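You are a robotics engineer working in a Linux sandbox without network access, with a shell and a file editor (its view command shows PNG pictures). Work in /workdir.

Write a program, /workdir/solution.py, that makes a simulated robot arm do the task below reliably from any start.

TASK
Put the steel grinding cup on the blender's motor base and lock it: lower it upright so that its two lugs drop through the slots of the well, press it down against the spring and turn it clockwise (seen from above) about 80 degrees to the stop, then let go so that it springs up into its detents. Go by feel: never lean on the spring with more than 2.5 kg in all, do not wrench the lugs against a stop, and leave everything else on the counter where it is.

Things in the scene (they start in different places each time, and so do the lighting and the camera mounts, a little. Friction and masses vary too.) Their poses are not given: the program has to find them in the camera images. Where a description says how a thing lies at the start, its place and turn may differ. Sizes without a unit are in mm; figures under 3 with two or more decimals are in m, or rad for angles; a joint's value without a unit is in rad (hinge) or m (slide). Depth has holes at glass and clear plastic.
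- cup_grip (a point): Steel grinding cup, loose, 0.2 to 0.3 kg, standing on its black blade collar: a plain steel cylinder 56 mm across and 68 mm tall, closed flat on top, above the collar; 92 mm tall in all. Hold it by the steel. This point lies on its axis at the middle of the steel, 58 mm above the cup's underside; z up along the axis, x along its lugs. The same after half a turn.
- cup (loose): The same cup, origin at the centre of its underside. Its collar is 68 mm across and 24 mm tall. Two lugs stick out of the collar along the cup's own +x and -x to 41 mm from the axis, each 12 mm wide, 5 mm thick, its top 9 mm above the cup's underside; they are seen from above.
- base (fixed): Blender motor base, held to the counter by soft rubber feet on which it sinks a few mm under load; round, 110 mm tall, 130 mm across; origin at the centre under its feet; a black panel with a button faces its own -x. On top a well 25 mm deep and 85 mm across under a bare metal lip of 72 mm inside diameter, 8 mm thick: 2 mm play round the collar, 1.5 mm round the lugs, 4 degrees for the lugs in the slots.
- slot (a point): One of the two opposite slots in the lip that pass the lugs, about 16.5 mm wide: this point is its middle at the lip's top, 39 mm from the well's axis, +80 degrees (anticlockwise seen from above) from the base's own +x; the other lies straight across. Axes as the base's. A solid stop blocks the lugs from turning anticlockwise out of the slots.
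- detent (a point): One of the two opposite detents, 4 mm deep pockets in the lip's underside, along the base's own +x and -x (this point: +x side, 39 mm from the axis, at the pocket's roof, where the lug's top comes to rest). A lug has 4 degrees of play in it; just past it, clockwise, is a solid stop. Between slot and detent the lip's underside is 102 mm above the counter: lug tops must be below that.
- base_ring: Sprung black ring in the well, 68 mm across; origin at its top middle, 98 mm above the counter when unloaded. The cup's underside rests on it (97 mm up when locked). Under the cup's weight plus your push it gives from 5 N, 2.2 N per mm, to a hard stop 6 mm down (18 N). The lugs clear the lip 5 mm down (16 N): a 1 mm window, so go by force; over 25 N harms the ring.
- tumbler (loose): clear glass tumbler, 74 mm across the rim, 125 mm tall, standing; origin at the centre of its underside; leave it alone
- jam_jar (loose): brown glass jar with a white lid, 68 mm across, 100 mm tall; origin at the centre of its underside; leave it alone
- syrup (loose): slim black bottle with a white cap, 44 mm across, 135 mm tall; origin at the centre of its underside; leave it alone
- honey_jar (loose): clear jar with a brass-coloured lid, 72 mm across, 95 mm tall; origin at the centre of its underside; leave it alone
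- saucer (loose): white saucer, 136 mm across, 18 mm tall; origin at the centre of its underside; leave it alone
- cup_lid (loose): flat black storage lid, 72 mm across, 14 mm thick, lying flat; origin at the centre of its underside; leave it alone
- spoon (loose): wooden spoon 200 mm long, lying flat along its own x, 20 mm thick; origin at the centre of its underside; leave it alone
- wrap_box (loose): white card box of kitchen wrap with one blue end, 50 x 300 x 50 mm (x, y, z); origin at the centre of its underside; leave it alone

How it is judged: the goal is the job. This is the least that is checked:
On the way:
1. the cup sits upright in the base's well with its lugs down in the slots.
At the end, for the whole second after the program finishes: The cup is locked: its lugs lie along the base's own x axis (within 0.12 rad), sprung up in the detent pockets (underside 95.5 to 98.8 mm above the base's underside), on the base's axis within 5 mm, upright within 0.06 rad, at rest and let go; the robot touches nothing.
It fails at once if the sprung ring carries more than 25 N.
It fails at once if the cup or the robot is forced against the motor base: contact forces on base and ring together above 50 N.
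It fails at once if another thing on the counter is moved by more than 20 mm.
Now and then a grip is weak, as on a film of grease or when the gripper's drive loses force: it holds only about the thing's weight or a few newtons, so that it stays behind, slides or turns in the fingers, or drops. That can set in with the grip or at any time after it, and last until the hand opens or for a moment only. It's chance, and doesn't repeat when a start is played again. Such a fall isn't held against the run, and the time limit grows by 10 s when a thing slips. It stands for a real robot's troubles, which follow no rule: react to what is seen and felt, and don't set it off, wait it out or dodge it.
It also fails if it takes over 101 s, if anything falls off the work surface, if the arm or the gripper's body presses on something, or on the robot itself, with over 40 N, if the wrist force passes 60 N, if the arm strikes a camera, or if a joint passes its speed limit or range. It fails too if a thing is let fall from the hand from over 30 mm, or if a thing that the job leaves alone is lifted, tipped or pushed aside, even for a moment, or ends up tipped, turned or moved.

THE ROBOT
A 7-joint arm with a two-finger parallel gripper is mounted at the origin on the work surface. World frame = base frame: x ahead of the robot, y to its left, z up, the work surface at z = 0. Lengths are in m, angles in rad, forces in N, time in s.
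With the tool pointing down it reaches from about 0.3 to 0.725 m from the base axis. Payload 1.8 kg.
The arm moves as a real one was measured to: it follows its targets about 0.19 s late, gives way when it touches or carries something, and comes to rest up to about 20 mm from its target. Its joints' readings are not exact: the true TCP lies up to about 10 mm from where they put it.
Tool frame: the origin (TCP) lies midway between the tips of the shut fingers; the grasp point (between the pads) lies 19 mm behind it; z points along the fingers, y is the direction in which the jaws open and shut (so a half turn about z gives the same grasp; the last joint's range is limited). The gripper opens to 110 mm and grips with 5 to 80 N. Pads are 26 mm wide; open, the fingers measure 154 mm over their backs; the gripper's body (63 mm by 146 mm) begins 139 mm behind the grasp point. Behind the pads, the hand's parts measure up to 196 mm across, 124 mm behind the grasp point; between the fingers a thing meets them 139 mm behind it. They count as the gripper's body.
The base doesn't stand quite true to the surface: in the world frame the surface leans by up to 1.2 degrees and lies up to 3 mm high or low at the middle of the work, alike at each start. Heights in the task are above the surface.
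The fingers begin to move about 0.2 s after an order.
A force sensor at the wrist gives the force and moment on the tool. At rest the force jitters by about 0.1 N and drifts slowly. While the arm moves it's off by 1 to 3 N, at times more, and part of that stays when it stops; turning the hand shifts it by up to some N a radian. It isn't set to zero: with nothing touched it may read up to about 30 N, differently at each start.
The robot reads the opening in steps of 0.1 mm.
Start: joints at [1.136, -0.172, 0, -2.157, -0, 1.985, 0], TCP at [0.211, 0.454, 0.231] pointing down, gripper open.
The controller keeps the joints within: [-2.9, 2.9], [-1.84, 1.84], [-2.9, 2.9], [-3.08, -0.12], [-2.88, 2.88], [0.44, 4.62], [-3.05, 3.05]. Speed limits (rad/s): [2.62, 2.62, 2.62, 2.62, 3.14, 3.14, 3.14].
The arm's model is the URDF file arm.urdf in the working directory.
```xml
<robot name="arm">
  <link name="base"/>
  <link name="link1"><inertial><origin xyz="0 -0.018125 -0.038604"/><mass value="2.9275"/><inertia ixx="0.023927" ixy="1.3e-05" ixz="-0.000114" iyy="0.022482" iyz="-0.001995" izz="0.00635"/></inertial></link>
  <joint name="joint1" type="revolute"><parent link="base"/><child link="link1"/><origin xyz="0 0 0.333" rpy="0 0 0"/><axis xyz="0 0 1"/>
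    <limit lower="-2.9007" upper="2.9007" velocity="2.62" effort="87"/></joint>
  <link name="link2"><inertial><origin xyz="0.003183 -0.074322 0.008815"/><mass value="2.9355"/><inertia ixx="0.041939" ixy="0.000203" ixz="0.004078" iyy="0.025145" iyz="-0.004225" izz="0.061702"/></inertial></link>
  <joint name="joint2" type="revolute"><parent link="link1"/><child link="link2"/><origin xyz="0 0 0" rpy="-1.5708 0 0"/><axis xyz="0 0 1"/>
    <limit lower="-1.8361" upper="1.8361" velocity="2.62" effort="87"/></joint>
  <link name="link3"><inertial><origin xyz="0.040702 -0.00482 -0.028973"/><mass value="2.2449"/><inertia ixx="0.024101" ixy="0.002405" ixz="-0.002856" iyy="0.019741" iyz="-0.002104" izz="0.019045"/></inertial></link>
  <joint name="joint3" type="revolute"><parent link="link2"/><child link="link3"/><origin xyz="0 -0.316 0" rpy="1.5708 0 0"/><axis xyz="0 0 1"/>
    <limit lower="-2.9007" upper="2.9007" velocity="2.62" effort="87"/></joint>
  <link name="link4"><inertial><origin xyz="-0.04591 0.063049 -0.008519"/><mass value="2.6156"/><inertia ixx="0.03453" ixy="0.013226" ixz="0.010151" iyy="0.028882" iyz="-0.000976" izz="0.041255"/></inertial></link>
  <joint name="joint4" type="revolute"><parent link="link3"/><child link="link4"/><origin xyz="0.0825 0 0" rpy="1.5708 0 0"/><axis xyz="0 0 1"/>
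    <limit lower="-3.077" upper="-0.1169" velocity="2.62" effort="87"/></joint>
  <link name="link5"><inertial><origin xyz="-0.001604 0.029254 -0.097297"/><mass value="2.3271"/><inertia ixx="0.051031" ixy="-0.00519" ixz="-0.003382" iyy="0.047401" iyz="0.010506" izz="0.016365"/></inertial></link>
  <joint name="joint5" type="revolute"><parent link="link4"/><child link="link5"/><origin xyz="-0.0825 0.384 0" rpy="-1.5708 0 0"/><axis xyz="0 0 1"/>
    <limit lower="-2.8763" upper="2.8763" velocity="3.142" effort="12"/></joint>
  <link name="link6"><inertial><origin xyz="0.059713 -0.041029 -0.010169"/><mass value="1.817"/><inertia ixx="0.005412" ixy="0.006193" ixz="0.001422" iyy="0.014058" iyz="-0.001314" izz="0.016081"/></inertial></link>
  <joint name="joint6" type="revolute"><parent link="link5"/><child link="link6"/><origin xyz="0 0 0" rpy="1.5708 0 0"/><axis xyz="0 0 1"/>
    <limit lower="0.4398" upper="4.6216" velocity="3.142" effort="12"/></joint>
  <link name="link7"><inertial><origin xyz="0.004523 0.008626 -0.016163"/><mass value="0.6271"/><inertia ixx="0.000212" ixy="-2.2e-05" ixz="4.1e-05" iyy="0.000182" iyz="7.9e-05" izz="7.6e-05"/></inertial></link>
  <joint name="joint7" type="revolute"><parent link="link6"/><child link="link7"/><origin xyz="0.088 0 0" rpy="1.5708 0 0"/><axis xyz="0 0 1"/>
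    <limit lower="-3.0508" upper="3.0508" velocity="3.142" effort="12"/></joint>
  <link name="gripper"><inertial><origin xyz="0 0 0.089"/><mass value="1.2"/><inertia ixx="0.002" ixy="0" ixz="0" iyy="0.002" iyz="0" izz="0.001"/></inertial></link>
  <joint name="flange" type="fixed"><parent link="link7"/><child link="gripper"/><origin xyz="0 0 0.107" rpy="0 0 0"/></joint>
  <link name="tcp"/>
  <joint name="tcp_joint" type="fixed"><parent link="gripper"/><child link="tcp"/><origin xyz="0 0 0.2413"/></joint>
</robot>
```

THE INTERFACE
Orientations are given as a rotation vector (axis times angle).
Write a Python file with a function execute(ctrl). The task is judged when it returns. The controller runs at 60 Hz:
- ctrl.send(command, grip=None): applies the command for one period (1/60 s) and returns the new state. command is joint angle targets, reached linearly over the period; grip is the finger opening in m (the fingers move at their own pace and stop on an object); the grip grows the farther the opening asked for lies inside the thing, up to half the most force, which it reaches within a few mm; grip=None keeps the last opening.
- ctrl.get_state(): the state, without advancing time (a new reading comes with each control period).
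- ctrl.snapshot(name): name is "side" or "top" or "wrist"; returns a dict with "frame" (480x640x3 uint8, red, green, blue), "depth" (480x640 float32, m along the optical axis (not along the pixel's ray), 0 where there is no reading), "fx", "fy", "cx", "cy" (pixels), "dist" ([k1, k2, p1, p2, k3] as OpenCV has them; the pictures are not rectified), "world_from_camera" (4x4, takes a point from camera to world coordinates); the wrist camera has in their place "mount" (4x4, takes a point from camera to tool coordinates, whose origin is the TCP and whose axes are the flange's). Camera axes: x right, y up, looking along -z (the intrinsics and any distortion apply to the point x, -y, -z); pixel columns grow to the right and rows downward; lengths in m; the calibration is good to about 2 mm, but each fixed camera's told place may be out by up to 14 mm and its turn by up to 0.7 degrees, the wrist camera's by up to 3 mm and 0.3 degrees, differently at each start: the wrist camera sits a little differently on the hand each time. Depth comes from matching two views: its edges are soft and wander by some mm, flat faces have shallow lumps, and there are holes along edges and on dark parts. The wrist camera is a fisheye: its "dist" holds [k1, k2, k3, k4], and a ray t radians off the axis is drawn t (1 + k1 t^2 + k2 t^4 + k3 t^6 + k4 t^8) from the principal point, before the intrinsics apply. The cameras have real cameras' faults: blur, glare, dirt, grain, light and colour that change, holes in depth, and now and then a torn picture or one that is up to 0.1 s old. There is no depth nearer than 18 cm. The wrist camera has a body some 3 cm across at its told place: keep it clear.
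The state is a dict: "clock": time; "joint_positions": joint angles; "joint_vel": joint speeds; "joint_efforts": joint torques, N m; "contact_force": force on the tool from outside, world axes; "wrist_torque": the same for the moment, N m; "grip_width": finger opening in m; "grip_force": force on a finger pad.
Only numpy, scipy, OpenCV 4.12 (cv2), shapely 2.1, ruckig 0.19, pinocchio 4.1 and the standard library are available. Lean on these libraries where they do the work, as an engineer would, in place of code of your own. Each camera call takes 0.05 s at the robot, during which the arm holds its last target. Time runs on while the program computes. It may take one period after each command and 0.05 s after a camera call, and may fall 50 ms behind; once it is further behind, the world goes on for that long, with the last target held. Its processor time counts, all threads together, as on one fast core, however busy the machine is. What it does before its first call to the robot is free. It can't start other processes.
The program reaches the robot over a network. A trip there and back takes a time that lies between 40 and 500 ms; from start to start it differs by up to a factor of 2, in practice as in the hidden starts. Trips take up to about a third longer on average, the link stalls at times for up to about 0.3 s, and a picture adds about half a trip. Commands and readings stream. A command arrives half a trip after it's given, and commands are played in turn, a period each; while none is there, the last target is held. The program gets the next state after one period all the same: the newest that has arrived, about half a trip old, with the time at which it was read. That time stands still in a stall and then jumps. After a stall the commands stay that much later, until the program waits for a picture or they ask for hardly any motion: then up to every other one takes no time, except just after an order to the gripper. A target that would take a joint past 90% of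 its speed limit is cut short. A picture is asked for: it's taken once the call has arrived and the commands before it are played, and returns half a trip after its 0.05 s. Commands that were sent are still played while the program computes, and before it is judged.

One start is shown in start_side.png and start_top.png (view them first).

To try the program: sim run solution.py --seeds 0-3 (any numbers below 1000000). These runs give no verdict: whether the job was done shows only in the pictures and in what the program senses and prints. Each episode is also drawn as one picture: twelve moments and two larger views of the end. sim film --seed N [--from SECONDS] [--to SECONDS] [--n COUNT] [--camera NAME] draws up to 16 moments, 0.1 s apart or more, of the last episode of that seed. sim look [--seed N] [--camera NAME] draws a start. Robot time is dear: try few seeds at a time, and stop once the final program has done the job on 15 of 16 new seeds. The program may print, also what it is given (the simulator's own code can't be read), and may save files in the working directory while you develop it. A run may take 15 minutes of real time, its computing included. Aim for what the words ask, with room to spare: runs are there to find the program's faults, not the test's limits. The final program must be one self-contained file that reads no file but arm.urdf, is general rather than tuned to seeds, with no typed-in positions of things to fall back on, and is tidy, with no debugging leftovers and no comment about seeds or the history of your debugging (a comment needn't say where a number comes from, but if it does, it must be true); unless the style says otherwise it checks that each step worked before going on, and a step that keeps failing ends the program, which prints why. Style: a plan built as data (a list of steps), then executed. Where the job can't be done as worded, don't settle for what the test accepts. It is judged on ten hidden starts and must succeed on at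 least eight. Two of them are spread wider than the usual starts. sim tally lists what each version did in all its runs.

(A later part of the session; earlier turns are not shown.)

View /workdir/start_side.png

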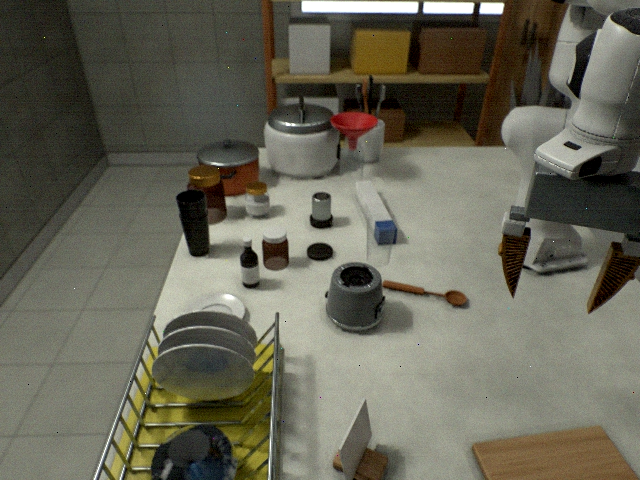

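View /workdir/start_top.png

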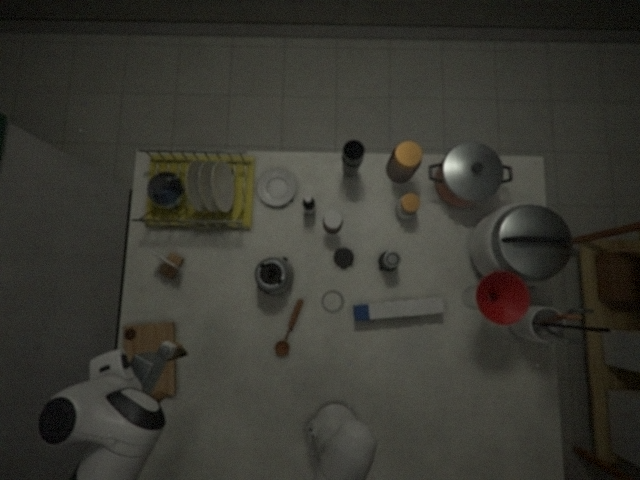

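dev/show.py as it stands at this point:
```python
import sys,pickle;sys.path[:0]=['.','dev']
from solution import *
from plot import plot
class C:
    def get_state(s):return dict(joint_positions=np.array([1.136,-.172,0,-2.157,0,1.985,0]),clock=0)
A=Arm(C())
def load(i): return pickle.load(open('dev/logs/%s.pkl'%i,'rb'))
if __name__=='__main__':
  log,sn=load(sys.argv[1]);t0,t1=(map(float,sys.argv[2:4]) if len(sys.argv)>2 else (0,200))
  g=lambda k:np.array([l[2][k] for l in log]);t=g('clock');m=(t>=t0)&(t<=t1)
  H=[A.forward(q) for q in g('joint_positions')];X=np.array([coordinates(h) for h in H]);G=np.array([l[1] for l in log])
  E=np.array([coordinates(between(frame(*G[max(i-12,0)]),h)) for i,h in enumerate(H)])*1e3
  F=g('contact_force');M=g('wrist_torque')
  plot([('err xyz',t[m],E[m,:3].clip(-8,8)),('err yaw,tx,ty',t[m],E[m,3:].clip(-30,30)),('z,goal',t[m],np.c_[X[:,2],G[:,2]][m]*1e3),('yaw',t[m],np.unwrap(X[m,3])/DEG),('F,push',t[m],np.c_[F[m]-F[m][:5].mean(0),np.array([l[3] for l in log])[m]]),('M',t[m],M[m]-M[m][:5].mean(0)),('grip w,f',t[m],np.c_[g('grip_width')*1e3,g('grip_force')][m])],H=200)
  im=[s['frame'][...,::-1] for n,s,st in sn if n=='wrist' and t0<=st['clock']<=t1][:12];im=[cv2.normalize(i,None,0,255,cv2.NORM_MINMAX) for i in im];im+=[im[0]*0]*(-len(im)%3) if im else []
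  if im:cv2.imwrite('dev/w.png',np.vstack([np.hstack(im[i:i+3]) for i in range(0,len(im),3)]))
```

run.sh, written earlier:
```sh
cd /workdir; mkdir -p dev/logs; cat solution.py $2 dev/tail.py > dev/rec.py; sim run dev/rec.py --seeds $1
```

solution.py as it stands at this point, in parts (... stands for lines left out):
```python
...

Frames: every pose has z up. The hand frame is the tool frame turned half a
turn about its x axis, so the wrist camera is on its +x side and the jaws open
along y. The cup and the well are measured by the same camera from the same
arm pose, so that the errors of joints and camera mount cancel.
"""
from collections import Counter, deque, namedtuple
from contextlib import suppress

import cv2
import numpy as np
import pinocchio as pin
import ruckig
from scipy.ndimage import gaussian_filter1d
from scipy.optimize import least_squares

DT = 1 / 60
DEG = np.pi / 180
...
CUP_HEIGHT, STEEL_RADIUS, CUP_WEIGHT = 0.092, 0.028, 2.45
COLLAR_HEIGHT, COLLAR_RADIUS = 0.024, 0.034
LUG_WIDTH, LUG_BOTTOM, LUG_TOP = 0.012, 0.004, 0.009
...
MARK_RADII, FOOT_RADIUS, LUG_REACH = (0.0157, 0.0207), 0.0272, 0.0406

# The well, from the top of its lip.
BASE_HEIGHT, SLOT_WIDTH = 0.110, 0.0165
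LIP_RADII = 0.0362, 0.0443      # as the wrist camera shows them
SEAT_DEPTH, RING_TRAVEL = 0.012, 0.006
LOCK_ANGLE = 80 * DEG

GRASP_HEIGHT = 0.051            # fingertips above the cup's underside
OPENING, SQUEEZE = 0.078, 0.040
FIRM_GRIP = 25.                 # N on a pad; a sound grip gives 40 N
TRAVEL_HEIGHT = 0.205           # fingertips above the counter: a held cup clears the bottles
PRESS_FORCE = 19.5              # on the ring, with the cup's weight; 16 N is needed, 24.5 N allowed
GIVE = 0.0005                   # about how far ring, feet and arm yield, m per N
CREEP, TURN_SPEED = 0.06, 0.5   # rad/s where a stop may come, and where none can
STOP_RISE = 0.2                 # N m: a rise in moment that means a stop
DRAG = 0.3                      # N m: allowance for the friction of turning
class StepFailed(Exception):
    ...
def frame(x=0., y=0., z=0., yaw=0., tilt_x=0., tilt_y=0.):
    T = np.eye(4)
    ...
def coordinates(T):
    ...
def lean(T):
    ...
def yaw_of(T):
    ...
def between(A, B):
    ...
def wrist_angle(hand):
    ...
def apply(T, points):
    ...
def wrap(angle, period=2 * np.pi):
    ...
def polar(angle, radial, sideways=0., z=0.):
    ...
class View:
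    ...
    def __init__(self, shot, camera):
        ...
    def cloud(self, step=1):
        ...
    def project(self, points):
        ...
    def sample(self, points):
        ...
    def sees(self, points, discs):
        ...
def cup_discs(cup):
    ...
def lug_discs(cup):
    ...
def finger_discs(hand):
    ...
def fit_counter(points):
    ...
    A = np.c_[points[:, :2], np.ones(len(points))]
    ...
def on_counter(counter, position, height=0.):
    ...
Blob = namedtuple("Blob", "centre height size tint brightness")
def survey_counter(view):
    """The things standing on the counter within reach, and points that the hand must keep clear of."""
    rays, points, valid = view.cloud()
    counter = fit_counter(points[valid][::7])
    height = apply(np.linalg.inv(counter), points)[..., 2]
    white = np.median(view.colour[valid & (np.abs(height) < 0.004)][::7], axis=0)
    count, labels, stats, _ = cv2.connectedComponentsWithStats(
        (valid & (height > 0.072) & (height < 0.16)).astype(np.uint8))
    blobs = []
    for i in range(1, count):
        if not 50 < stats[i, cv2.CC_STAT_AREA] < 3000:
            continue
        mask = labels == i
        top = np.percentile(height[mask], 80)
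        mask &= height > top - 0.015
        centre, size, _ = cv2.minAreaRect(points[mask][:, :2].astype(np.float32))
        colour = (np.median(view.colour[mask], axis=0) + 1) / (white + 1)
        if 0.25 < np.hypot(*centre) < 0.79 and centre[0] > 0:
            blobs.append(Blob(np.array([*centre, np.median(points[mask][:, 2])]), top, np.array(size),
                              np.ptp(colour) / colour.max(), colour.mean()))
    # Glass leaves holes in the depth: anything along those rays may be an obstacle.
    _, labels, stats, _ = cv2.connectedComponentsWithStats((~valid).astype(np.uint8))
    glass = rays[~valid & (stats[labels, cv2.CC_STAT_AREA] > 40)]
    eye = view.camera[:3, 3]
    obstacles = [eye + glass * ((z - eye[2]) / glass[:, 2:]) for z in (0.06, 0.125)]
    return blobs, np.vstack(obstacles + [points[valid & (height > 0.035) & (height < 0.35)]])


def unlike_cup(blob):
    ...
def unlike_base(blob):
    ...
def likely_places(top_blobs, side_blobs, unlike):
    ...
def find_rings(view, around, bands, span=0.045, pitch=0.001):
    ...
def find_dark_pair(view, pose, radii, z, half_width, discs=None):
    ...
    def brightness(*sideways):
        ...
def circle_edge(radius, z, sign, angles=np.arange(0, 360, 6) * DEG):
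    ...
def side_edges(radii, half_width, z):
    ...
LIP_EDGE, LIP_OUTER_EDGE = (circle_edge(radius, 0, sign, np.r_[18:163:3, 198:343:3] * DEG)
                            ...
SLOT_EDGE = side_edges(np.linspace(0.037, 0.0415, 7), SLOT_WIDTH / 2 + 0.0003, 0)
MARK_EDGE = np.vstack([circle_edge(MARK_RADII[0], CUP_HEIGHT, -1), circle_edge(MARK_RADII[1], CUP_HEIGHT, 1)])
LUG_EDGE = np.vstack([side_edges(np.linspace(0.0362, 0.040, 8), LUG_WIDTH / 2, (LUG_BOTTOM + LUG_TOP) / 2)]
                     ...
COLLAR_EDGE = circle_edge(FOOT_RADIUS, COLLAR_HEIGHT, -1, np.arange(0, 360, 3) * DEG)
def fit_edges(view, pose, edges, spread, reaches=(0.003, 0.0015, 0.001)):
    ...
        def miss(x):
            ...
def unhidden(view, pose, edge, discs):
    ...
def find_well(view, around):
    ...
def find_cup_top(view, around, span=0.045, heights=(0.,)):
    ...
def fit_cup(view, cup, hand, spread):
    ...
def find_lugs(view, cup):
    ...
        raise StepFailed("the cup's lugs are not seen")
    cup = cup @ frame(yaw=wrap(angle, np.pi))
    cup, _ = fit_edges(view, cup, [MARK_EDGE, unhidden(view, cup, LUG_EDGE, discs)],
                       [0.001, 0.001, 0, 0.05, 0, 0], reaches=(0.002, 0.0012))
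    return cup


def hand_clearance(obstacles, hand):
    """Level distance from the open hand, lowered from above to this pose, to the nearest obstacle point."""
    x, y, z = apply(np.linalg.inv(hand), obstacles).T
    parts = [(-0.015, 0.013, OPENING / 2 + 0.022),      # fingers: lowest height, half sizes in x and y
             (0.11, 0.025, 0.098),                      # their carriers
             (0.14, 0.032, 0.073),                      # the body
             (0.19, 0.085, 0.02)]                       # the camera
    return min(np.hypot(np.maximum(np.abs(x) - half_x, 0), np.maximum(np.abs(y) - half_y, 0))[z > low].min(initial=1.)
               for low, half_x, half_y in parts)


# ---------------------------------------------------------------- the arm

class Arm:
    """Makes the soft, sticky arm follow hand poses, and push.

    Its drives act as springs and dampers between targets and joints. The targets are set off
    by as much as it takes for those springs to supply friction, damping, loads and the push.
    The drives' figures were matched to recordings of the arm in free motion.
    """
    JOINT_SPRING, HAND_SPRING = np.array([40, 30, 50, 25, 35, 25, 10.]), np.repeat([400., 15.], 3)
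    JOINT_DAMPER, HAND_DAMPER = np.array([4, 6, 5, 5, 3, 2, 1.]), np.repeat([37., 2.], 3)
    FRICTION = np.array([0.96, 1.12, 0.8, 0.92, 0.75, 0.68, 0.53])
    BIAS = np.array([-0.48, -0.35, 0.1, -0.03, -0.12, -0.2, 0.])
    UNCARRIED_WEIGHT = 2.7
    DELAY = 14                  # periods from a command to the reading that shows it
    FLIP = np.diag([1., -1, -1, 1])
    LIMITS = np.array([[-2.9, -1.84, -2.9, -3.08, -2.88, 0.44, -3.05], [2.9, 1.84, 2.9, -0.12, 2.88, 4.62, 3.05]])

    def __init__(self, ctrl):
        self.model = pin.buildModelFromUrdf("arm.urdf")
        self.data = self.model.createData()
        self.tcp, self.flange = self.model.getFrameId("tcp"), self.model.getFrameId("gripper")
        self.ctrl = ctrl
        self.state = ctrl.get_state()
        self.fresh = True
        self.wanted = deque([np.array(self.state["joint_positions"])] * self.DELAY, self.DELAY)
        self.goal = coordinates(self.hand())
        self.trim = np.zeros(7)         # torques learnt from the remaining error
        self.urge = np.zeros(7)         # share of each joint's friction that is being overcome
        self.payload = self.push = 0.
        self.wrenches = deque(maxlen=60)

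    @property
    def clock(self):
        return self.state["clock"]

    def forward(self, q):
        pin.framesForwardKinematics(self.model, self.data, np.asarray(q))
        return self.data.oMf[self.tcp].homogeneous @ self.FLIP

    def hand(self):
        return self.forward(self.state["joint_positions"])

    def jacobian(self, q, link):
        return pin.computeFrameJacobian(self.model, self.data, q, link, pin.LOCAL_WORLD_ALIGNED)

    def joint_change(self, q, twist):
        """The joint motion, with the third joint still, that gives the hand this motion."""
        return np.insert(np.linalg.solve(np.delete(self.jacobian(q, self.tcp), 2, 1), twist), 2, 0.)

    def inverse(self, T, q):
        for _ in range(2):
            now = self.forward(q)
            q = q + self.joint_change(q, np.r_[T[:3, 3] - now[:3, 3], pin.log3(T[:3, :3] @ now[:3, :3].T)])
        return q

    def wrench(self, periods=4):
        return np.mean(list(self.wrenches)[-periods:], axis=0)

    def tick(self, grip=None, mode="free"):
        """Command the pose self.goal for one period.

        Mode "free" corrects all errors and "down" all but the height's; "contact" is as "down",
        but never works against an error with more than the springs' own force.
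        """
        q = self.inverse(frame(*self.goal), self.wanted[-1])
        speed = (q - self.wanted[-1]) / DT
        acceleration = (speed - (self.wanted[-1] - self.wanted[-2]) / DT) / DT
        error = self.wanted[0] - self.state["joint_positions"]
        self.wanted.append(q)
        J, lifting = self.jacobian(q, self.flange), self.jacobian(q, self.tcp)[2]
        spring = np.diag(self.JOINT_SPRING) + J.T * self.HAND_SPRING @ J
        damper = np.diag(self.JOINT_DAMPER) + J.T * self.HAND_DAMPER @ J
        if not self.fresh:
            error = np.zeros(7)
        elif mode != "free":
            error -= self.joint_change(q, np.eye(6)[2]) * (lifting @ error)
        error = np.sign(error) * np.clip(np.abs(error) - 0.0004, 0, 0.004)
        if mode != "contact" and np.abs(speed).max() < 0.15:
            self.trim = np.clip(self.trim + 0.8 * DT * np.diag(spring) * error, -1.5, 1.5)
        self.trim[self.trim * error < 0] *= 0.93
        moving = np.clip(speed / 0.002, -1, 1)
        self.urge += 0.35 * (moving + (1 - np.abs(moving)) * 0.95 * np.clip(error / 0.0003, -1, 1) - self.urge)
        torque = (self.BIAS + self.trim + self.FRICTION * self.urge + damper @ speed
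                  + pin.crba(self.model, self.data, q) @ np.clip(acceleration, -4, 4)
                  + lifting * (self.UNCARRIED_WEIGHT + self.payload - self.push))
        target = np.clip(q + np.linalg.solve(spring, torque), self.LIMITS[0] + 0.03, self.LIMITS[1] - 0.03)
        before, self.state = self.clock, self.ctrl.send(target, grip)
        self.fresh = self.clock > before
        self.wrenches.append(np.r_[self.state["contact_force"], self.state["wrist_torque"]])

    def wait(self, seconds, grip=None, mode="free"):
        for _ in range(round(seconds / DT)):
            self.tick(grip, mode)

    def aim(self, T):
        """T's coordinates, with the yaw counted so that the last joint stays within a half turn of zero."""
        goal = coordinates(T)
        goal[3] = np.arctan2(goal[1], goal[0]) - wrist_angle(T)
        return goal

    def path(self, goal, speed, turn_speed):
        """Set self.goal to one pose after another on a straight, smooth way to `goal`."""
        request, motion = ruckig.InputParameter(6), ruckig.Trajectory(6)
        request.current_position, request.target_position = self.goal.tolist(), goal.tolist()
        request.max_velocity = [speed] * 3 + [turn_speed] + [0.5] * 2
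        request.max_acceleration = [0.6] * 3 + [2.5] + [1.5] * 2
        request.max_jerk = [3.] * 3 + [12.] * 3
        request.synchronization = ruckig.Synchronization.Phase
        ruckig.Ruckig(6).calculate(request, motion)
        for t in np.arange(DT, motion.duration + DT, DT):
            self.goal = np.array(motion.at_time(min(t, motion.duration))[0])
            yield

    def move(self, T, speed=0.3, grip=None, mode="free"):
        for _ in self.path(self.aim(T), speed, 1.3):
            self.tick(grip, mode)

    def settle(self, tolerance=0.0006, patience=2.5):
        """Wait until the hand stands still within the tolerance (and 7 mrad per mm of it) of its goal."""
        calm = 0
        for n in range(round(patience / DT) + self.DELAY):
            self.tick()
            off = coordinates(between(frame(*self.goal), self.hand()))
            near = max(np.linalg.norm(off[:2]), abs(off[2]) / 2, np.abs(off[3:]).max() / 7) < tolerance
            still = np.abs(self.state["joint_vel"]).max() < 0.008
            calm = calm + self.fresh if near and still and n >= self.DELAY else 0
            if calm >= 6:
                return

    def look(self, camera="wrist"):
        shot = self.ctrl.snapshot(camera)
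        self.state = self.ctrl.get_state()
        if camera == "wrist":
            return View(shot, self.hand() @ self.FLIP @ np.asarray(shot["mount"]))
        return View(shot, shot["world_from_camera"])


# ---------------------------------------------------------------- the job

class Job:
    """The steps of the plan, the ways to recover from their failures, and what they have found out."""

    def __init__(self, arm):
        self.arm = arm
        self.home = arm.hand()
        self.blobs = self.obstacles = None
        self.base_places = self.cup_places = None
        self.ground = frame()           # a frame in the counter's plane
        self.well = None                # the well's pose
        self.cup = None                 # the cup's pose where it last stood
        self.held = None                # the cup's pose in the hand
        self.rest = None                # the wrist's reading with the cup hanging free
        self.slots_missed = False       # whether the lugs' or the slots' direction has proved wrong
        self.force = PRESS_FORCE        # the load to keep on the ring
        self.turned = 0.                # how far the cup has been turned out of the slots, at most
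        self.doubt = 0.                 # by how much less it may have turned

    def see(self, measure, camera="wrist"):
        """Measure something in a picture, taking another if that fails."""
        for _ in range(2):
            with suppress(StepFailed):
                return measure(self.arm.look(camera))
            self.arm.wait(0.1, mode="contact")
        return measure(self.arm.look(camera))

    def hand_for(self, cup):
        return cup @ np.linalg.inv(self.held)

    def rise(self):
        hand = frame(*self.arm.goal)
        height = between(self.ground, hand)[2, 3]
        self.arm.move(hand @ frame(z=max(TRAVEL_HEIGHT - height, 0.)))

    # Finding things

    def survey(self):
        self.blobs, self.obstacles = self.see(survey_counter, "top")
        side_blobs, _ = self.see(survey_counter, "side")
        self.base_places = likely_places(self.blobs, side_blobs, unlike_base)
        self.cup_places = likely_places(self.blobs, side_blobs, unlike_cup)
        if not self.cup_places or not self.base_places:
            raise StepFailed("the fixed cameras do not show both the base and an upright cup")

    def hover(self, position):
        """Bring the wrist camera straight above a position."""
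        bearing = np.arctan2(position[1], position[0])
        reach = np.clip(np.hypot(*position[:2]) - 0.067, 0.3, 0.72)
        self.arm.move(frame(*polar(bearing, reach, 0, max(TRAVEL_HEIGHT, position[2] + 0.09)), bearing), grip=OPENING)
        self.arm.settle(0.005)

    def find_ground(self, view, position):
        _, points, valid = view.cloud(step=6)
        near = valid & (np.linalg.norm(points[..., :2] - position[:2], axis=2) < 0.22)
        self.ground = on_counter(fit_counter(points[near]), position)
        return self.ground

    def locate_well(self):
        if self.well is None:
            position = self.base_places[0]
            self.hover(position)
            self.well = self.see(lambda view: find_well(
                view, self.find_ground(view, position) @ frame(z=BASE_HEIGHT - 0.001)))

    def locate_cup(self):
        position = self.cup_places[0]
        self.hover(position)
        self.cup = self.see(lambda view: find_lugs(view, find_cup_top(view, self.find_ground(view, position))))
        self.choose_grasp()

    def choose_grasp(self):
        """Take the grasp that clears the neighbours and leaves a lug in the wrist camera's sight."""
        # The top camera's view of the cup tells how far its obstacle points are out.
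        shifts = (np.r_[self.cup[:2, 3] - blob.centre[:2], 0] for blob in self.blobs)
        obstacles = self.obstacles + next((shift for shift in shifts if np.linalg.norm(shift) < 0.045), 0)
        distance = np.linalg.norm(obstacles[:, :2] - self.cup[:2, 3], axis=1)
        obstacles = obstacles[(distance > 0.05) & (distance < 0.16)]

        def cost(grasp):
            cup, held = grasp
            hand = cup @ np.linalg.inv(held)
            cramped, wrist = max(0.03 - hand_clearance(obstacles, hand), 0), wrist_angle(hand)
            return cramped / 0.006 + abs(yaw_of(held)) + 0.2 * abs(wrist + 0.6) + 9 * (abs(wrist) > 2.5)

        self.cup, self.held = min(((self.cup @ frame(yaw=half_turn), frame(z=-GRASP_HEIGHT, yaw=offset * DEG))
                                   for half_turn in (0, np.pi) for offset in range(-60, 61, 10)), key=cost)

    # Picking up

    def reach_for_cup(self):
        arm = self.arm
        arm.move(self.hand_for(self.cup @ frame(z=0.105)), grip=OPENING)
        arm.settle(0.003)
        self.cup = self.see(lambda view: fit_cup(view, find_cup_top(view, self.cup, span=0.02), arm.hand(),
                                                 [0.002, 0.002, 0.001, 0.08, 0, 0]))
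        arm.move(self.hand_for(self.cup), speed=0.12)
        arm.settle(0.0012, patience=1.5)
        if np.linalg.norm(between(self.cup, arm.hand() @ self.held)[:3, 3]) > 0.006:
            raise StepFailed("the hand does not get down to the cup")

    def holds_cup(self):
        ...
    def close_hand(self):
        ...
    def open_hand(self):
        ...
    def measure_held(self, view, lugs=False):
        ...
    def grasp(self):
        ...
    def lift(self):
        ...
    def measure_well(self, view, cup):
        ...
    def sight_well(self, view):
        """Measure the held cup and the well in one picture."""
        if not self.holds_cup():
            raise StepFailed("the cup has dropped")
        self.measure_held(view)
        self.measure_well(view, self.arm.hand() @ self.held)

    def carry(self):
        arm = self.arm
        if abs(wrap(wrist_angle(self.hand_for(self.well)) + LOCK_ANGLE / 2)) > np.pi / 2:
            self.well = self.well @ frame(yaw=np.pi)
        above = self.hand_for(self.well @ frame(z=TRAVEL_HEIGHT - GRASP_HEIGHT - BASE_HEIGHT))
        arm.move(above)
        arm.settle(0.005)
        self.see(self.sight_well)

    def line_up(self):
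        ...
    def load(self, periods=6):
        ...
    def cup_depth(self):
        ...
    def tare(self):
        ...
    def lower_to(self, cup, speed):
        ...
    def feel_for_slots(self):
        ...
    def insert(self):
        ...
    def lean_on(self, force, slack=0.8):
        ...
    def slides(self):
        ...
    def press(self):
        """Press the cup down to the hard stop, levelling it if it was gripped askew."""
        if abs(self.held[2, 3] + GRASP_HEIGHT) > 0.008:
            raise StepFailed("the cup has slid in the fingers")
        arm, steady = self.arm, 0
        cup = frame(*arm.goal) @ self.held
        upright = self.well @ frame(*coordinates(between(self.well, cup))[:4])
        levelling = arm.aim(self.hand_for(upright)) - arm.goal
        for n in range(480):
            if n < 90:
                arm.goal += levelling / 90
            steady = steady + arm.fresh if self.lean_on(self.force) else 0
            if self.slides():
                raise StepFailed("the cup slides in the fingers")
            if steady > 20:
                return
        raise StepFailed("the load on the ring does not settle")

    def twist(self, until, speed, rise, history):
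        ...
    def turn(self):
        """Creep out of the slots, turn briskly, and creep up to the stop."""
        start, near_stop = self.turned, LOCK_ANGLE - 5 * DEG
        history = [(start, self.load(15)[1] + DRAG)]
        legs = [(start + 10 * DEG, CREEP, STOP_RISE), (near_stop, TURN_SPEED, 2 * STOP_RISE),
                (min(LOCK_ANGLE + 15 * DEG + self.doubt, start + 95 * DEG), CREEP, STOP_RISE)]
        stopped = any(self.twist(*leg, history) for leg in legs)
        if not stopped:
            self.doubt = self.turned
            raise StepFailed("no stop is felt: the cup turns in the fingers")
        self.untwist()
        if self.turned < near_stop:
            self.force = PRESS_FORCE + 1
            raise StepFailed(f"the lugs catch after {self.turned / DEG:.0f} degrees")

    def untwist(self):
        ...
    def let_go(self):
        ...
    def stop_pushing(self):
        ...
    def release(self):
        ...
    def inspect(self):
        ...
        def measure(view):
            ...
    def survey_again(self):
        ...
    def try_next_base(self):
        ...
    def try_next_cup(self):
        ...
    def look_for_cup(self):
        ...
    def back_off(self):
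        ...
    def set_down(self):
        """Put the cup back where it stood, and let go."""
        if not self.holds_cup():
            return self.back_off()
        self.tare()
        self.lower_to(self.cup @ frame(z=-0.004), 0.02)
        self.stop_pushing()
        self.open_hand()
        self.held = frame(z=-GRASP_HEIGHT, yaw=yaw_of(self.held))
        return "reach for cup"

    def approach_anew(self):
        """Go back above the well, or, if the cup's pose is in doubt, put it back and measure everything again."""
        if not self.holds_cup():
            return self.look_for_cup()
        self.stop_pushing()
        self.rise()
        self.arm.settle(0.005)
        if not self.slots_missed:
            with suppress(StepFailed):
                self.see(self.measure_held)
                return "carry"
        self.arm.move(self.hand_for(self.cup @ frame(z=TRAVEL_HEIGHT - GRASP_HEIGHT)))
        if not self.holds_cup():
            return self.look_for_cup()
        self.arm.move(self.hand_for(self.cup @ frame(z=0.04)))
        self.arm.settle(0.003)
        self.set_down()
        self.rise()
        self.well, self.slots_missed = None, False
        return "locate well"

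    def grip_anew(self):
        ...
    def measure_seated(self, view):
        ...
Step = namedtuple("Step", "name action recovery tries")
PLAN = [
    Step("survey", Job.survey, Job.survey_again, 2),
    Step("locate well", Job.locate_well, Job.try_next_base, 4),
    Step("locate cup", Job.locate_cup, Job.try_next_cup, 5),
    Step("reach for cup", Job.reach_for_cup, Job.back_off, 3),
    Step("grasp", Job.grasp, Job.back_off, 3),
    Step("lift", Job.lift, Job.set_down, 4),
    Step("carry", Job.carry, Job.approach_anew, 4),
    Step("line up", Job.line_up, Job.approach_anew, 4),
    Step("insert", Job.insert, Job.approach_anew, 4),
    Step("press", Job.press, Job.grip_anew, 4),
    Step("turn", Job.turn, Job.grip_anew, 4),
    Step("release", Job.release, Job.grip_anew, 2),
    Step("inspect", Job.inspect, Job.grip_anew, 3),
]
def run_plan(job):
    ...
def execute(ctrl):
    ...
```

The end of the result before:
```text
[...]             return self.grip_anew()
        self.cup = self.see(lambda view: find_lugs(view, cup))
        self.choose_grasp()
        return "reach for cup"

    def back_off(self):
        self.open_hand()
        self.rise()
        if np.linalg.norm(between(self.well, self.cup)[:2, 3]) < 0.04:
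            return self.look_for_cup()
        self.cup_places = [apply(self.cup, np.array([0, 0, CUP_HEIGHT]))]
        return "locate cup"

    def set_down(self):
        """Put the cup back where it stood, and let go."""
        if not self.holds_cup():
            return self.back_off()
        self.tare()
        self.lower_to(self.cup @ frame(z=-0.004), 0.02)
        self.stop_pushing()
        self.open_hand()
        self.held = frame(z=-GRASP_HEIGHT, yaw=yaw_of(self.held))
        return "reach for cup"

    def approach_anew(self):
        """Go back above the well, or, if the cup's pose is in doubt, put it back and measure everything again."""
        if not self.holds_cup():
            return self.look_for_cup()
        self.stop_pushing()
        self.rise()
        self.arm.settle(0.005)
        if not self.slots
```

```bash
cd /workdir && python3 - <<'E'
s=open('solution.py').read()
def rep(a,b):
    global s
    assert a in s,a
    s=s.replace(a,b)
rep('''    def move(self, T, speed=0.3, grip=None, mode="free"):
        for _ in self.path(self.aim(T), speed, 1.3):
            self.tick(grip, mode)''','''    def move(self, T, speed=0.3, grip=None):
        for _ in self.path(self.aim(T), speed, 1.3):
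            self.tick(grip)''')
rep("def settle(self, tolerance=0.0006, patience=2.5)","def settle(self, tolerance, patience=2.5)")
rep("def wait(self, seconds","def wait(self, seconds")
rep("def wrench(self, periods=4)","def wrench(self, periods)")
rep('''"contact" is as "down",
        but never works against an error with more than the springs' own force.''','''"contact" is as "down",
        but builds up no trim, so that the hand stays yielding.''')
rep('''        error = np.sign(error)''','''        # Trim grows while a joint sticks short of its place, and is shed once it overshoots.
        error = np.sign(error)''')
rep('''        moving = np.clip(''','''        # Friction is met in the direction of travel or, at rest, of the error.
        moving = np.clip(''')
rep('''        above = self.hand_for(self.well @ frame(z=TRAVEL_HEIGHT - GRASP_HEIGHT - BASE_HEIGHT))
        arm.move(above)
''','''        arm.move(self.hand_for(self.well @ frame(z=TRAVEL_HEIGHT - GRASP_HEIGHT - BASE_HEIGHT)))
''')
rep('''    def carry(self):
''','''    def carry(self):
        """Bring the cup above the well, the way round that leaves the wrist room to turn."""
''')
rep('''        self.untwist()
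        if self.turned < near_stop:
            self.force = PRESS_FORCE + 1
            raise StepFailed(f"the lugs catch after {self.turned / DEG:.0f} degrees")
''','''        self.untwist()
        if self.turned < near_stop:
            self.force = PRESS_FORCE + 1
            raise StepFailed(f"the lugs catch after {self.turned / DEG:.0f} degrees")
        print(f"         the stop is felt after {self.turned / DEG:.0f} degrees, with {self.load()[0]:.1f} N on the ring")
''')
s=s.replace('''print(f"         the stop is felt after {self.turned / DEG:.0f} degrees, with {self.load()[0]:.1f} N on the ring")''','''print(f"         a stop after {self.turned / DEG:.0f} degrees, with {self.load()[0]:.1f} N on the ring")''')
open('solution.py','w').write(s)
E
grep -nE "DEV|seed" solution.py; awk 'length>120' solution.py; sim run solution.py --seeds 100-115 > dev/final.txt; grep -vE " s  [a-z ]+$|printed|drawn" dev/final.txt | sed 's/(forces.*limit)//'; grep drawn dev/final.txt | head -2
```

```text
seed 100: ran (41.04 s, 0.24 s of it while the program computed)
  peaks : {'wrist_N': 17.43, 'joint_speed': 0.36}
             a stop after 82 degrees, with 19.5 N on the ring
             the cup's top is 79.7 mm above the lip
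    The cup is locked.
seed 101: ran (40.84 s, 0.24 s of it while the program computed)
  peaks : {'wrist_N': 17.65, 'joint_speed': 0.35}
             a stop after 81 degrees, with 19.3 N on the ring
             the cup's top is 80.0 mm above the lip
    The cup is locked.
seed 102: ran (40.83 s, 0.24 s of it while the program computed)
  peaks : {'wrist_N': 17.13, 'joint_speed': 0.42}
             a stop after 82 degrees, with 18.0 N on the ring
             the cup's top is 80.4 mm above the lip
    The cup is locked.
seed 103: ran (22.47 s, 0.24 s of it while the program computed)
  peaks : {'wrist_N': 1.59, 'joint_speed': 0.4}
      9.1 s  reach for cup failed: the cup's outline does not fit
     14.9 s  reach for cup failed: the cup's outline does not fit
     20.9 s  reach for cup failed: the cup's outline does not fit
    Giving up: 'reach for cup' failed 3 times, last because the cup's outline does not fit.
seed 104: ran (40.98 s, 0.24 s of it while the program computed)
  peaks : {'wrist_N': 17.12, 'joint_speed': 0.43}
             a stop after 82 degrees, with 18.6 N on the ring
             the cup's top is 80.1 mm above the lip
    The cup is locked.
seed 105: ran (40.84 s, 0.27 s of it while the program computed)
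  peaks : {'wrist_N': 17.77, 'joint_speed': 0.4}
             a stop after 81 degrees, with 19.4 N on the ring
             the cup's top is 80.0 mm above the lip
    The cup is locked.
seed 106: ran (42.93 s, 0.23 s of it while the program computed)
  peaks : {'wrist_N': 16.89, 'joint_speed': 0.38}
             a stop after 81 degrees, with 19.4 N on the ring
             the cup's top is 80.2 mm above the lip
    The cup is locked.
seed 107: ran (40.83 s, 0.24 s of it while the program computed)
  peaks : {'wrist_N': 17.1, 'joint_speed': 0.42}
             a stop after 81 degrees, with 19.0 N on the ring
             the cup's top is 79.8 mm above the lip
    The cup is locked.
seed 108: ran (43.17 s, 0.3 s of it while the program computed)
  peaks : {'wrist_N': 19.6, 'joint_speed': 0.42}
             a stop after 82 degrees, with 20.0 N on the ring
             the cup's top is 80.2 mm above the lip
    The cup is locked.
seed 109: ran (39.76 s, 0.17 s of it while the program computed)
  peaks : {'wrist_N': 18.78, 'joint_speed': 0.41}
             a stop after 80 degrees, with 20.5 N on the ring
             the cup's top is 80.0 mm above the lip
    The cup is locked.
seed 110: ran (40.55 s, 0.24 s of it while the program computed)
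  peaks : {'wrist_N': 16.33, 'joint_speed': 0.33}
             a stop after 81 degrees, with 18.7 N on the ring
             the cup's top is 80.0 mm above the lip
    The cup is locked.
seed 111: ran (41.48 s, 0.2 s of it while the program computed)
  peaks : {'wrist_N': 17.15, 'joint_speed': 0.42}
             a stop after 80 degrees, with 19.4 N on the ring
             the cup's top is 80.1 mm above the lip
    The cup is locked.
seed 112: ran (43.52 s, 0.18 s of it while the program computed)
  peaks : {'wrist_N': 16.95, 'joint_speed': 0.43}
             a stop after 80 degrees, with 19.5 N on the ring
             the cup's top is 79.5 mm above the lip
    The cup is locked.
seed 113: ran (49.33 s, 0.4 s of it while the program computed)
  peaks : {'wrist_N': 17.15, 'joint_speed': 0.58}
     13.0 s  lift failed: the cup slips in the fingers
             a stop after 82 degrees, with 17.3 N on the ring
             the cup's top is 80.0 mm above the lip
    The cup is locked.
seed 114: ran (41.44 s, 0.28 s of it while the program computed)
  peaks : {'wrist_N': 16.75, 'joint_speed': 0.41}
             a stop after 82 degrees, with 19.1 N on the ring
             the cup's top is 80.1 mm above the lip
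    The cup is locked.
seed 115: ran (38.07 s, 0.37 s of it while the program computed)
  peaks : {'wrist_N': 17.9, 'joint_speed': 0.34}
             a stop after 79 degrees, with 19.4 N on the ring
             the cup's top is 79.8 mm above the lip
    The cup is locked.
16 run
seed 100 drawn, picture: /workdir/pics/film_67_100.png
seed 101 drawn, picture: /workdir/pics/film_67_101.png
```

```bash
cd /workdir && bash dev/run.sh 103 | tail -5; id=$(ls -t dev/logs | head -1 | cut -d. -f1); echo $id; cat > dev/t5.py <<'E'
import sys;sys.path[:0]=['.','dev']
from show import *
import solution
log,sn=load(sys.argv[1])
fe=solution.fit_edges
def f(*a,**k):
    r=fe(*a,**k);print('   found',np.round(r[1],2),[len(e) for e in a[2]]);return r
solution.fit_edges=f
V=lambda k:(lambda s,st:View(s,A.forward(st['joint_positions'])@A.FLIP@np.array(s['mount'])))(*sn[k][1:])
v=V(3);_,P,ok=v.cloud(6);g=on_counter(fit_counter(P[ok]),v.camera[:3,3]);c=find_lugs(v,find_cup_top(v,g));ims=[]
def crop(v,c):
    p=v.project(apply(c,np.array([[0,0,.04]])))[0].astype(int);o=p-75
    im=cv2.resize(v.colour[o[1]:o[1]+150,o[0]:o[0]+150,::-1],None,fx=5,fy=5,interpolation=cv2.INTER_CUBIC)
    for e in (MARK_EDGE,COLLAR_EDGE,LUG_EDGE):
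        for x in (v.project(apply(c,e[:,:3]))-o+.5)*5-.5: cv2.circle(im,tuple(x.round().astype(int)),1,(0,0,255),-1)
    return im
ims=[crop(v,c)];v=V(4);c=find_cup_top(v,c,.02);ims.append(crop(v,c))
try:fit_cup(v,c,A.forward(sn[4][2]['joint_positions']),[0.002, 0.002, 0.001, 0.08, 0, 0])
except StepFailed as e:print(e)
cv2.imwrite('dev/w.png',np.hstack(ims))
E
python3 dev/t5.py $id
```

View /workdir/dev/w.png

```text
     21.2 s  reach for cup failed: the cup's outline does not fit
    Giving up: 'reach for cup' failed 3 times, last because the cup's outline does not fit.
    LOG 8641
seed 103 drawn, picture: /workdir/pics/film_68_103.png
1 run
8641
   found [1.] [120]
   found [1. 1.] [120, 41]
   found [0.82] [120]
   found [0.79 0.06 0.35] [120, 52, 23]
the cup's outline does not fit
```

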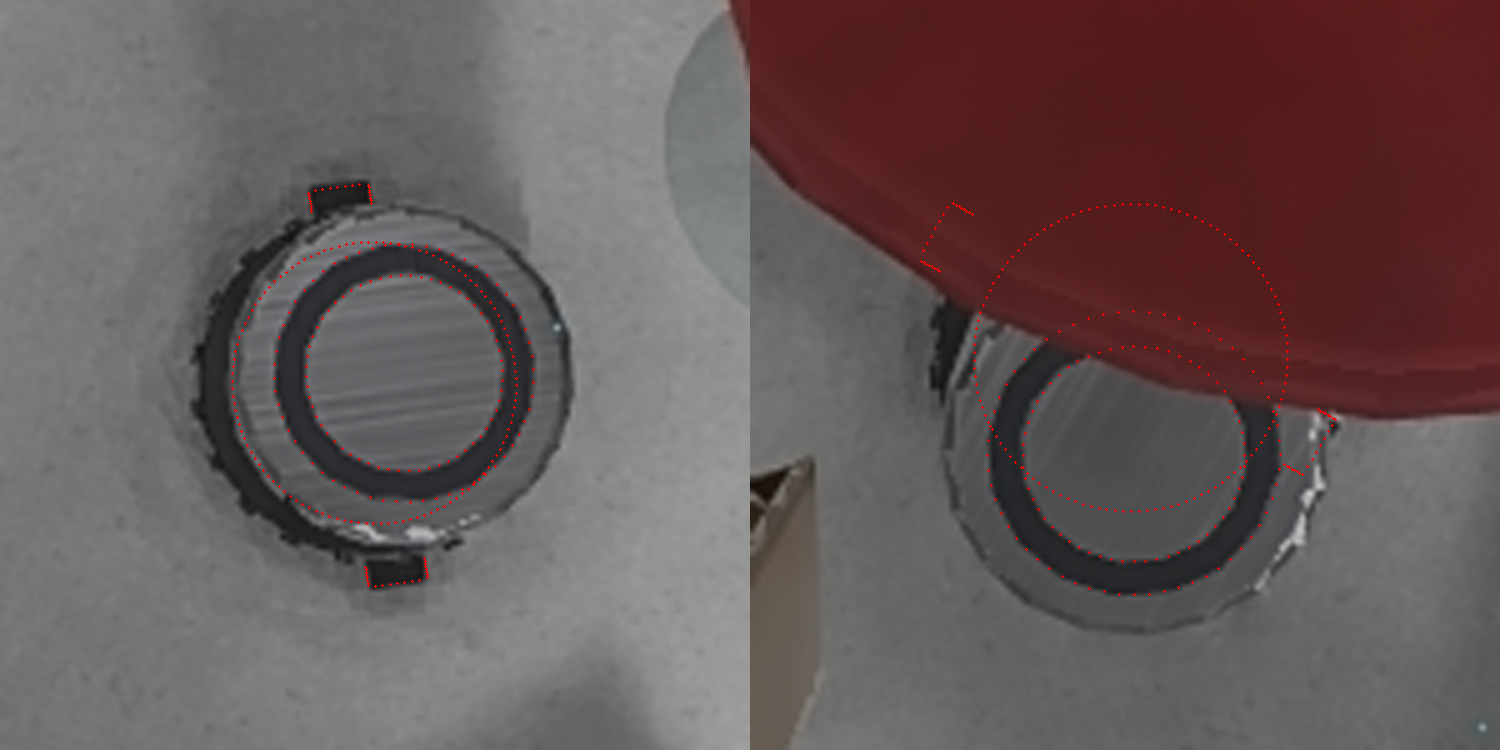

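```bash
cd /workdir && python3 - <<'E'
import sys,glob;sys.path[:0]=['.','dev']
from show import *
np.set_printoptions(precision=3,suppress=True)
log,sn=load(8641);s=sn[0][1];b,o=survey_counter(View(s,s['world_from_camera']));c=min(b,key=unlike_cup).centre;print(c)
d=o-c;r=np.hypot(d[:,0],d[:,1]);k=o[:,2]>.15;i=np.argmin(np.where(k,r,9));print('top cam',d[i],o[i],r[i])
s,st=sn[3][1:];v=View(s,A.forward(st['joint_positions'])@A.FLIP@np.array(s['mount']));_,P,ok=v.cloud(2);g=on_counter(fit_counter(P[ok]),v.camera[:3,3]);c=find_lugs(v,find_cup_top(v,g));print(coordinates(c))
o=P[ok];d=o-c[:3,3];r=np.hypot(d[:,0],d[:,1]);k=(o[:,2]>.15)&(d[:,1]<-.03)&(d[:,0]>-.04);i=np.argmin(np.where(k,r,9));print('wrist',d[i],r[i])
print(coordinates(A.forward(sn[4][2]['joint_positions'])))
cv2.imwrite('dev/w.png',np.hstack([sn[k][1]['frame'][...,::-1] for k in(0,3,4)]))
E
```

View /workdir/dev/w.png

```text
[ 0.451 -0.342  0.071]
top cam [-0.004 -0.037  0.119] [ 0.447 -0.38   0.19 ] 0.03760806696696802
[ 0.445 -0.37   0.001 -0.499 -0.005 -0.003]
wrist [-0.007 -0.033  0.213] 0.03385094759253389
[ 0.445 -0.37   0.158 -1.548 -0.006 -0.004]
```

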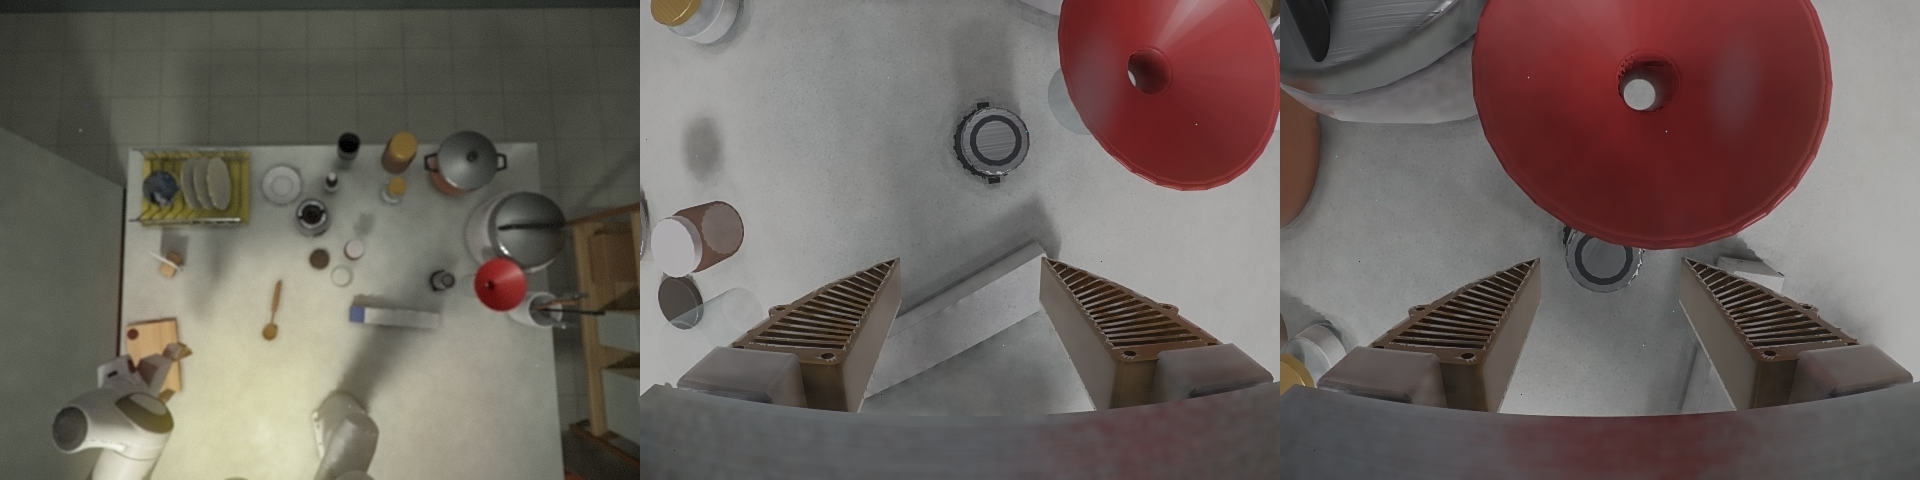

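```bash
cd /workdir && python3 - <<'E'
s=open('solution.py').read()
def rep(a,b):
    global s
    assert a in s,a
    s=s.replace(a,b)
def span(a,b,new):
    global s
    i=s.index(a);j=s.index(b,i);s=s[:i]+new+s[j:]
span("def hand_clearance","# ---------------------------------------------------------------- the arm",'''def crowding(obstacles, hand, comfort=0.03):
    """How near obstacles come to the open hand on its way down to this pose: 0 to 1 for each of its parts."""
    points, fingers = apply(np.linalg.inv(hand), obstacles), OPENING / 2 + 0.022
    boxes = [((-0.013, -fingers, 0.), (0.013, fingers, 1)),
             ((-0.025, -0.098, 0.14), (0.025, 0.098, 1)),       # the fingers' carriers
             ((-0.032, -0.073, 0.158), (0.032, 0.073, 1)),      # the body
             ((0., -0.02, 0.11), (0.085, 0.02, 1))]             # the camera and its line of sight
    gaps = [np.linalg.norm(points - np.clip(points, *box), axis=1).min(initial=comfort) for box in boxes]
    return (1 - np.array(gaps) / comfort) ** 2


''')
rep('''and points that the hand must keep clear of."""''','''and obstacle points (x, y, height above it)."""''')
rep('''    obstacles = [eye + glass * ((z - eye[2]) / glass[:, 2:]) for z in (0.06, 0.125)]
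    return blobs, np.vstack(obstacles + [points[valid & (height > 0.035) & (height < 0.35)]])
''','''    obstacles = np.vstack([eye + glass * ((z - eye[2]) / glass[:, 2:]) for z in (0.06, 0.125)]
                          + [points[valid & (height > 0.035) & (height < 0.3)]])
    obstacles[:, 2] = apply(np.linalg.inv(counter), obstacles)[:, 2]
    return blobs, obstacles
''')
rep("GRASP_HEIGHT = 0.051            # fingertips above the cup's underside","GRASP_HEIGHT = 0.051            # fingertips above the cup's underside\nHIGH_GRASP = 0.064              # the same, where a tall neighbour is in the way of the hand's body")
rep('''    def rise(self):
        hand = frame(*self.arm.goal)
        height = between(self.ground, hand)[2, 3]
        self.arm.move(hand @ frame(z=max(TRAVEL_HEIGHT - height, 0.)))
''','''    def tall_things(self, position, radius):
        """Obstacle points near a position that reach up to the travelling hand."""
        near = np.linalg.norm(self.obstacles[:, :2] - position[:2], axis=1) < radius
        return self.obstacles[near & (self.obstacles[:, 2] > 0.17)]

    def rise(self):
        """Go up to travelling height, leaning away from anything tall that is close."""
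        hand = frame(*self.arm.goal)
        climb = max(TRAVEL_HEIGHT - between(self.ground, hand)[2, 3], 0.)
        tall = self.tall_things(hand[:3, 3], 0.08)
        if len(tall) and climb > 0.1:
            away = hand[:2, 3] - tall[:, :2].mean(0)
            hand[:2, 3] += 0.02 * away / np.linalg.norm(away)
        self.arm.move(hand @ frame(z=climb))
''')
rep('''    def hover(self, position):
        """Bring the wrist camera straight above a position."""''','''    def hover(self, position):
        """Bring the wrist camera straight above a position, high enough for the hand to turn there."""''')
rep('''        self.arm.move(frame(*polar(bearing, reach, 0, max(TRAVEL_HEIGHT, position[2] + 0.09)), bearing), grip=OPENING)
''','''        height = (self.tall_things(position, 0.12)[:, 2] + 0.03).max(initial=max(TRAVEL_HEIGHT, position[2] + 0.09))
        self.arm.move(frame(*polar(bearing, reach, 0, height), bearing), grip=OPENING)
''')
span("        # The top camera's view of the cup tells","    # Picking up",'''        # The top camera's view of the cup tells how far its obstacle points are out.
        shifts = (self.cup[:2, 3] - blob.centre[:2] for blob in self.blobs)
        shift = next((shift for shift in shifts if np.linalg.norm(shift) < 0.045), (0, 0))
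        obstacles = self.obstacles + [*shift, self.ground[2, 3]]
        distance = np.linalg.norm(obstacles[:, :2] - self.cup[:2, 3], axis=1)
        obstacles = obstacles[((distance > 0.05) | (obstacles[:, 2] > 0.17)) & (distance < 0.14)]

        def cost(grasp):
            cup, held = grasp
            hand = cup @ np.linalg.inv(held)
            wrist = wrist_angle(hand)
            return (10 * crowding(obstacles, hand).sum() + abs(yaw_of(held)) + (held[2, 3] < -GRASP_HEIGHT)
                    + 0.2 * abs(wrist + 0.6) + 50 * (abs(wrist) > 2.8))

        grasps = product((0, np.pi), (GRASP_HEIGHT, HIGH_GRASP), np.arange(-60, 61, 10) * DEG)
        self.cup, self.held = min(((self.cup @ frame(yaw=half_turn), frame(z=-height, yaw=offset))
                                   for half_turn, height, offset in grasps), key=cost)
        self.grasp_height = -self.held[2, 3]

''')
rep("from contextlib import suppress\n","from contextlib import suppress\nfrom itertools import product\n")
rep("        self.rest = None  ","        self.grasp_height = GRASP_HEIGHT\n        self.rest = None  ")
rep("self.held = frame(z=-GRASP_HEIGHT, yaw=yaw_of(self.held))","self.held = frame(z=-self.grasp_height, yaw=yaw_of(self.held))")
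rep('''        arm.move(self.hand_for(self.cup @ frame(z=0.105)), grip=OPENING)
''','''        above = self.hand_for(self.cup @ frame(z=0.105))
        if len(self.tall_things(above[:3, 3], 0.12)) and arm.goal[2] > above[2, 3]:
            arm.move(above @ frame(z=arm.goal[2] - above[2, 3]))
        arm.move(above, grip=OPENING)
''')
rep("if abs(self.held[2, 3] + GRASP_HEIGHT) > 0.008:","if not GRASP_HEIGHT - 0.006 < -self.held[2, 3] < HIGH_GRASP + 0.003:")
rep("self.arm.move(self.hand_for(self.cup @ frame(z=TRAVEL_HEIGHT - GRASP_HEIGHT)))","self.arm.move(self.hand_for(self.cup @ frame(z=TRAVEL_HEIGHT - GRASP_HEIGHT)))")
open('solution.py','w').write(s)
E
awk 'length>120' solution.py
cat > dev/t6.py <<'E'
import sys,glob,time,re;sys.path[:0]=['.','dev']
from show import *
ids=['8641']+re.findall(r'LOG (\d+)',open('dev/o1.txt').read()+open('dev/o2.txt').read())
for i in ids:
    log,sn=load(i);s=sn[0][1];j=Job(A);j.blobs,j.obstacles=survey_counter(View(s,s['world_from_camera']))
    for n,s,st in [x for x in sn if x[0]=='wrist'][1:]:
        v=View(s,A.forward(st['joint_positions'])@A.FLIP@np.array(s['mount']))
        try:j.cup=find_lugs(v,find_cup_top(v,j.find_ground(v,v.camera[:3,3])));break
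        except StepFailed:pass
    t=time.time();j.choose_grasp();h=j.hand_for(j.cup)
    print(i,j.cup[:2,3].round(3),'off %.0f h %.3f yaw %.0f wrist %.2f'%(yaw_of(j.held)/DEG,j.grasp_height,yaw_of(h)/DEG,wrist_angle(h)),len(j.tall_things(h[:3,3],.12)),len(j.tall_things(h[:3,3],.08)),round(time.time()-t,2))
E
python3 dev/t6.py; bash dev/run.sh 103
```

```text
8641 [ 0.445 -0.37 ] off 60 h 0.064 yaw 91 wrist -2.29 993 435 0.02
98992 [0.641 0.247] off 0 h 0.051 yaw -27 wrist 0.84 0 0 0.01
67058 [0.592 0.099] off 10 h 0.051 yaw -13 wrist 0.40 0 0 0.02
52848 [ 0.57  -0.082] off 0 h 0.051 yaw 73 wrist -1.42 0 0 0.02
16320 [0.583 0.136] off 40 h 0.051 yaw 70 wrist -0.99 0 0 0.02
5224 [ 0.613 -0.305] off 0 h 0.051 yaw 26 wrist -0.92 0 0 0.01
72659 [0.59  0.068] off 10 h 0.051 yaw 6 wrist 0.01 0 0 0.02
10618 [0.416 0.141] off 0 h 0.051 yaw -17 wrist 0.62 0 0 0.01
90696 [ 0.591 -0.122] off 0 h 0.051 yaw 39 wrist -0.88 0 0 0.02
70945 [0.562 0.229] off 0 h 0.051 yaw 17 wrist 0.08 0 0 0.01
57735 [ 0.525 -0.31 ] off -50 h 0.051 yaw 16 wrist -0.81 82 0 0.01
3471 [ 0.626 -0.251] off 0 h 0.051 yaw 57 wrist -1.38 0 0 0.02
1949 [ 0.449 -0.317] off 0 h 0.051 yaw 108 wrist -2.50 270 9 0.03
73417 [0.566 0.341] off 0 h 0.051 yaw 93 wrist -1.07 0 0 0.02
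88655 [0.5   0.233] off 0 h 0.051 yaw 124 wrist -1.72 0 0 0.01
23214 [0.633 0.162] off 0 h 0.051 yaw 91 wrist -1.34 0 0 0.01
486 [ 0.589 -0.132] off 0 h 0.051 yaw -64 wrist 0.90 0 0 0.02
96546 [0.526 0.043] off 10 h 0.051 yaw 62 wrist -1.01 0 0 0.01
78745 [ 0.609 -0.266] off 0 h 0.051 yaw -26 wrist 0.04 0 0 0.01
81353 [ 0.603 -0.277] off 0 h 0.051 yaw -46 wrist 0.37 0 0 0.01
87612 [0.564 0.165] off 0 h 0.051 yaw -26 wrist 0.73 0 0 0.01
94635 [0.563 0.176] off 0 h 0.051 yaw -16 wrist 0.58 0 0 0.01
84065 [0.553 0.199] off 0 h 0.051 yaw -29 wrist 0.85 0 0 0.01
73892 [0.578 0.232] off 0 h 0.051 yaw 54 wrist -0.56 0 0 0.02
1370 [0.636 0.193] off 0 h 0.051 yaw 4 wrist 0.23 0 0 0.02
seed 103: ran (42.74 s, 0.33 s of it while the program computed)
  peaks (forces smoothed over 0.04 s; joint_speed as a share of its limit): {'wrist_N': 16.78, 'joint_speed': 0.43}
  printed:
      0.0 s  survey
      0.6 s  locate well
      3.6 s  locate cup
      6.3 s  reach for cup
     12.0 s  grasp
     13.3 s  lift
     15.6 s  carry
     18.6 s  line up
     20.7 s  insert
     23.6 s  press
     27.7 s  turn
             a stop after 80 degrees, with 19.4 N on the ring
     36.3 s  release
     40.9 s  inspect
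             the cup's top is 79.9 mm above the lip
    The cup is locked.
    LOG 8641
seed 103 drawn, picture: /workdir/pics/film_69_103.png
1 run
```

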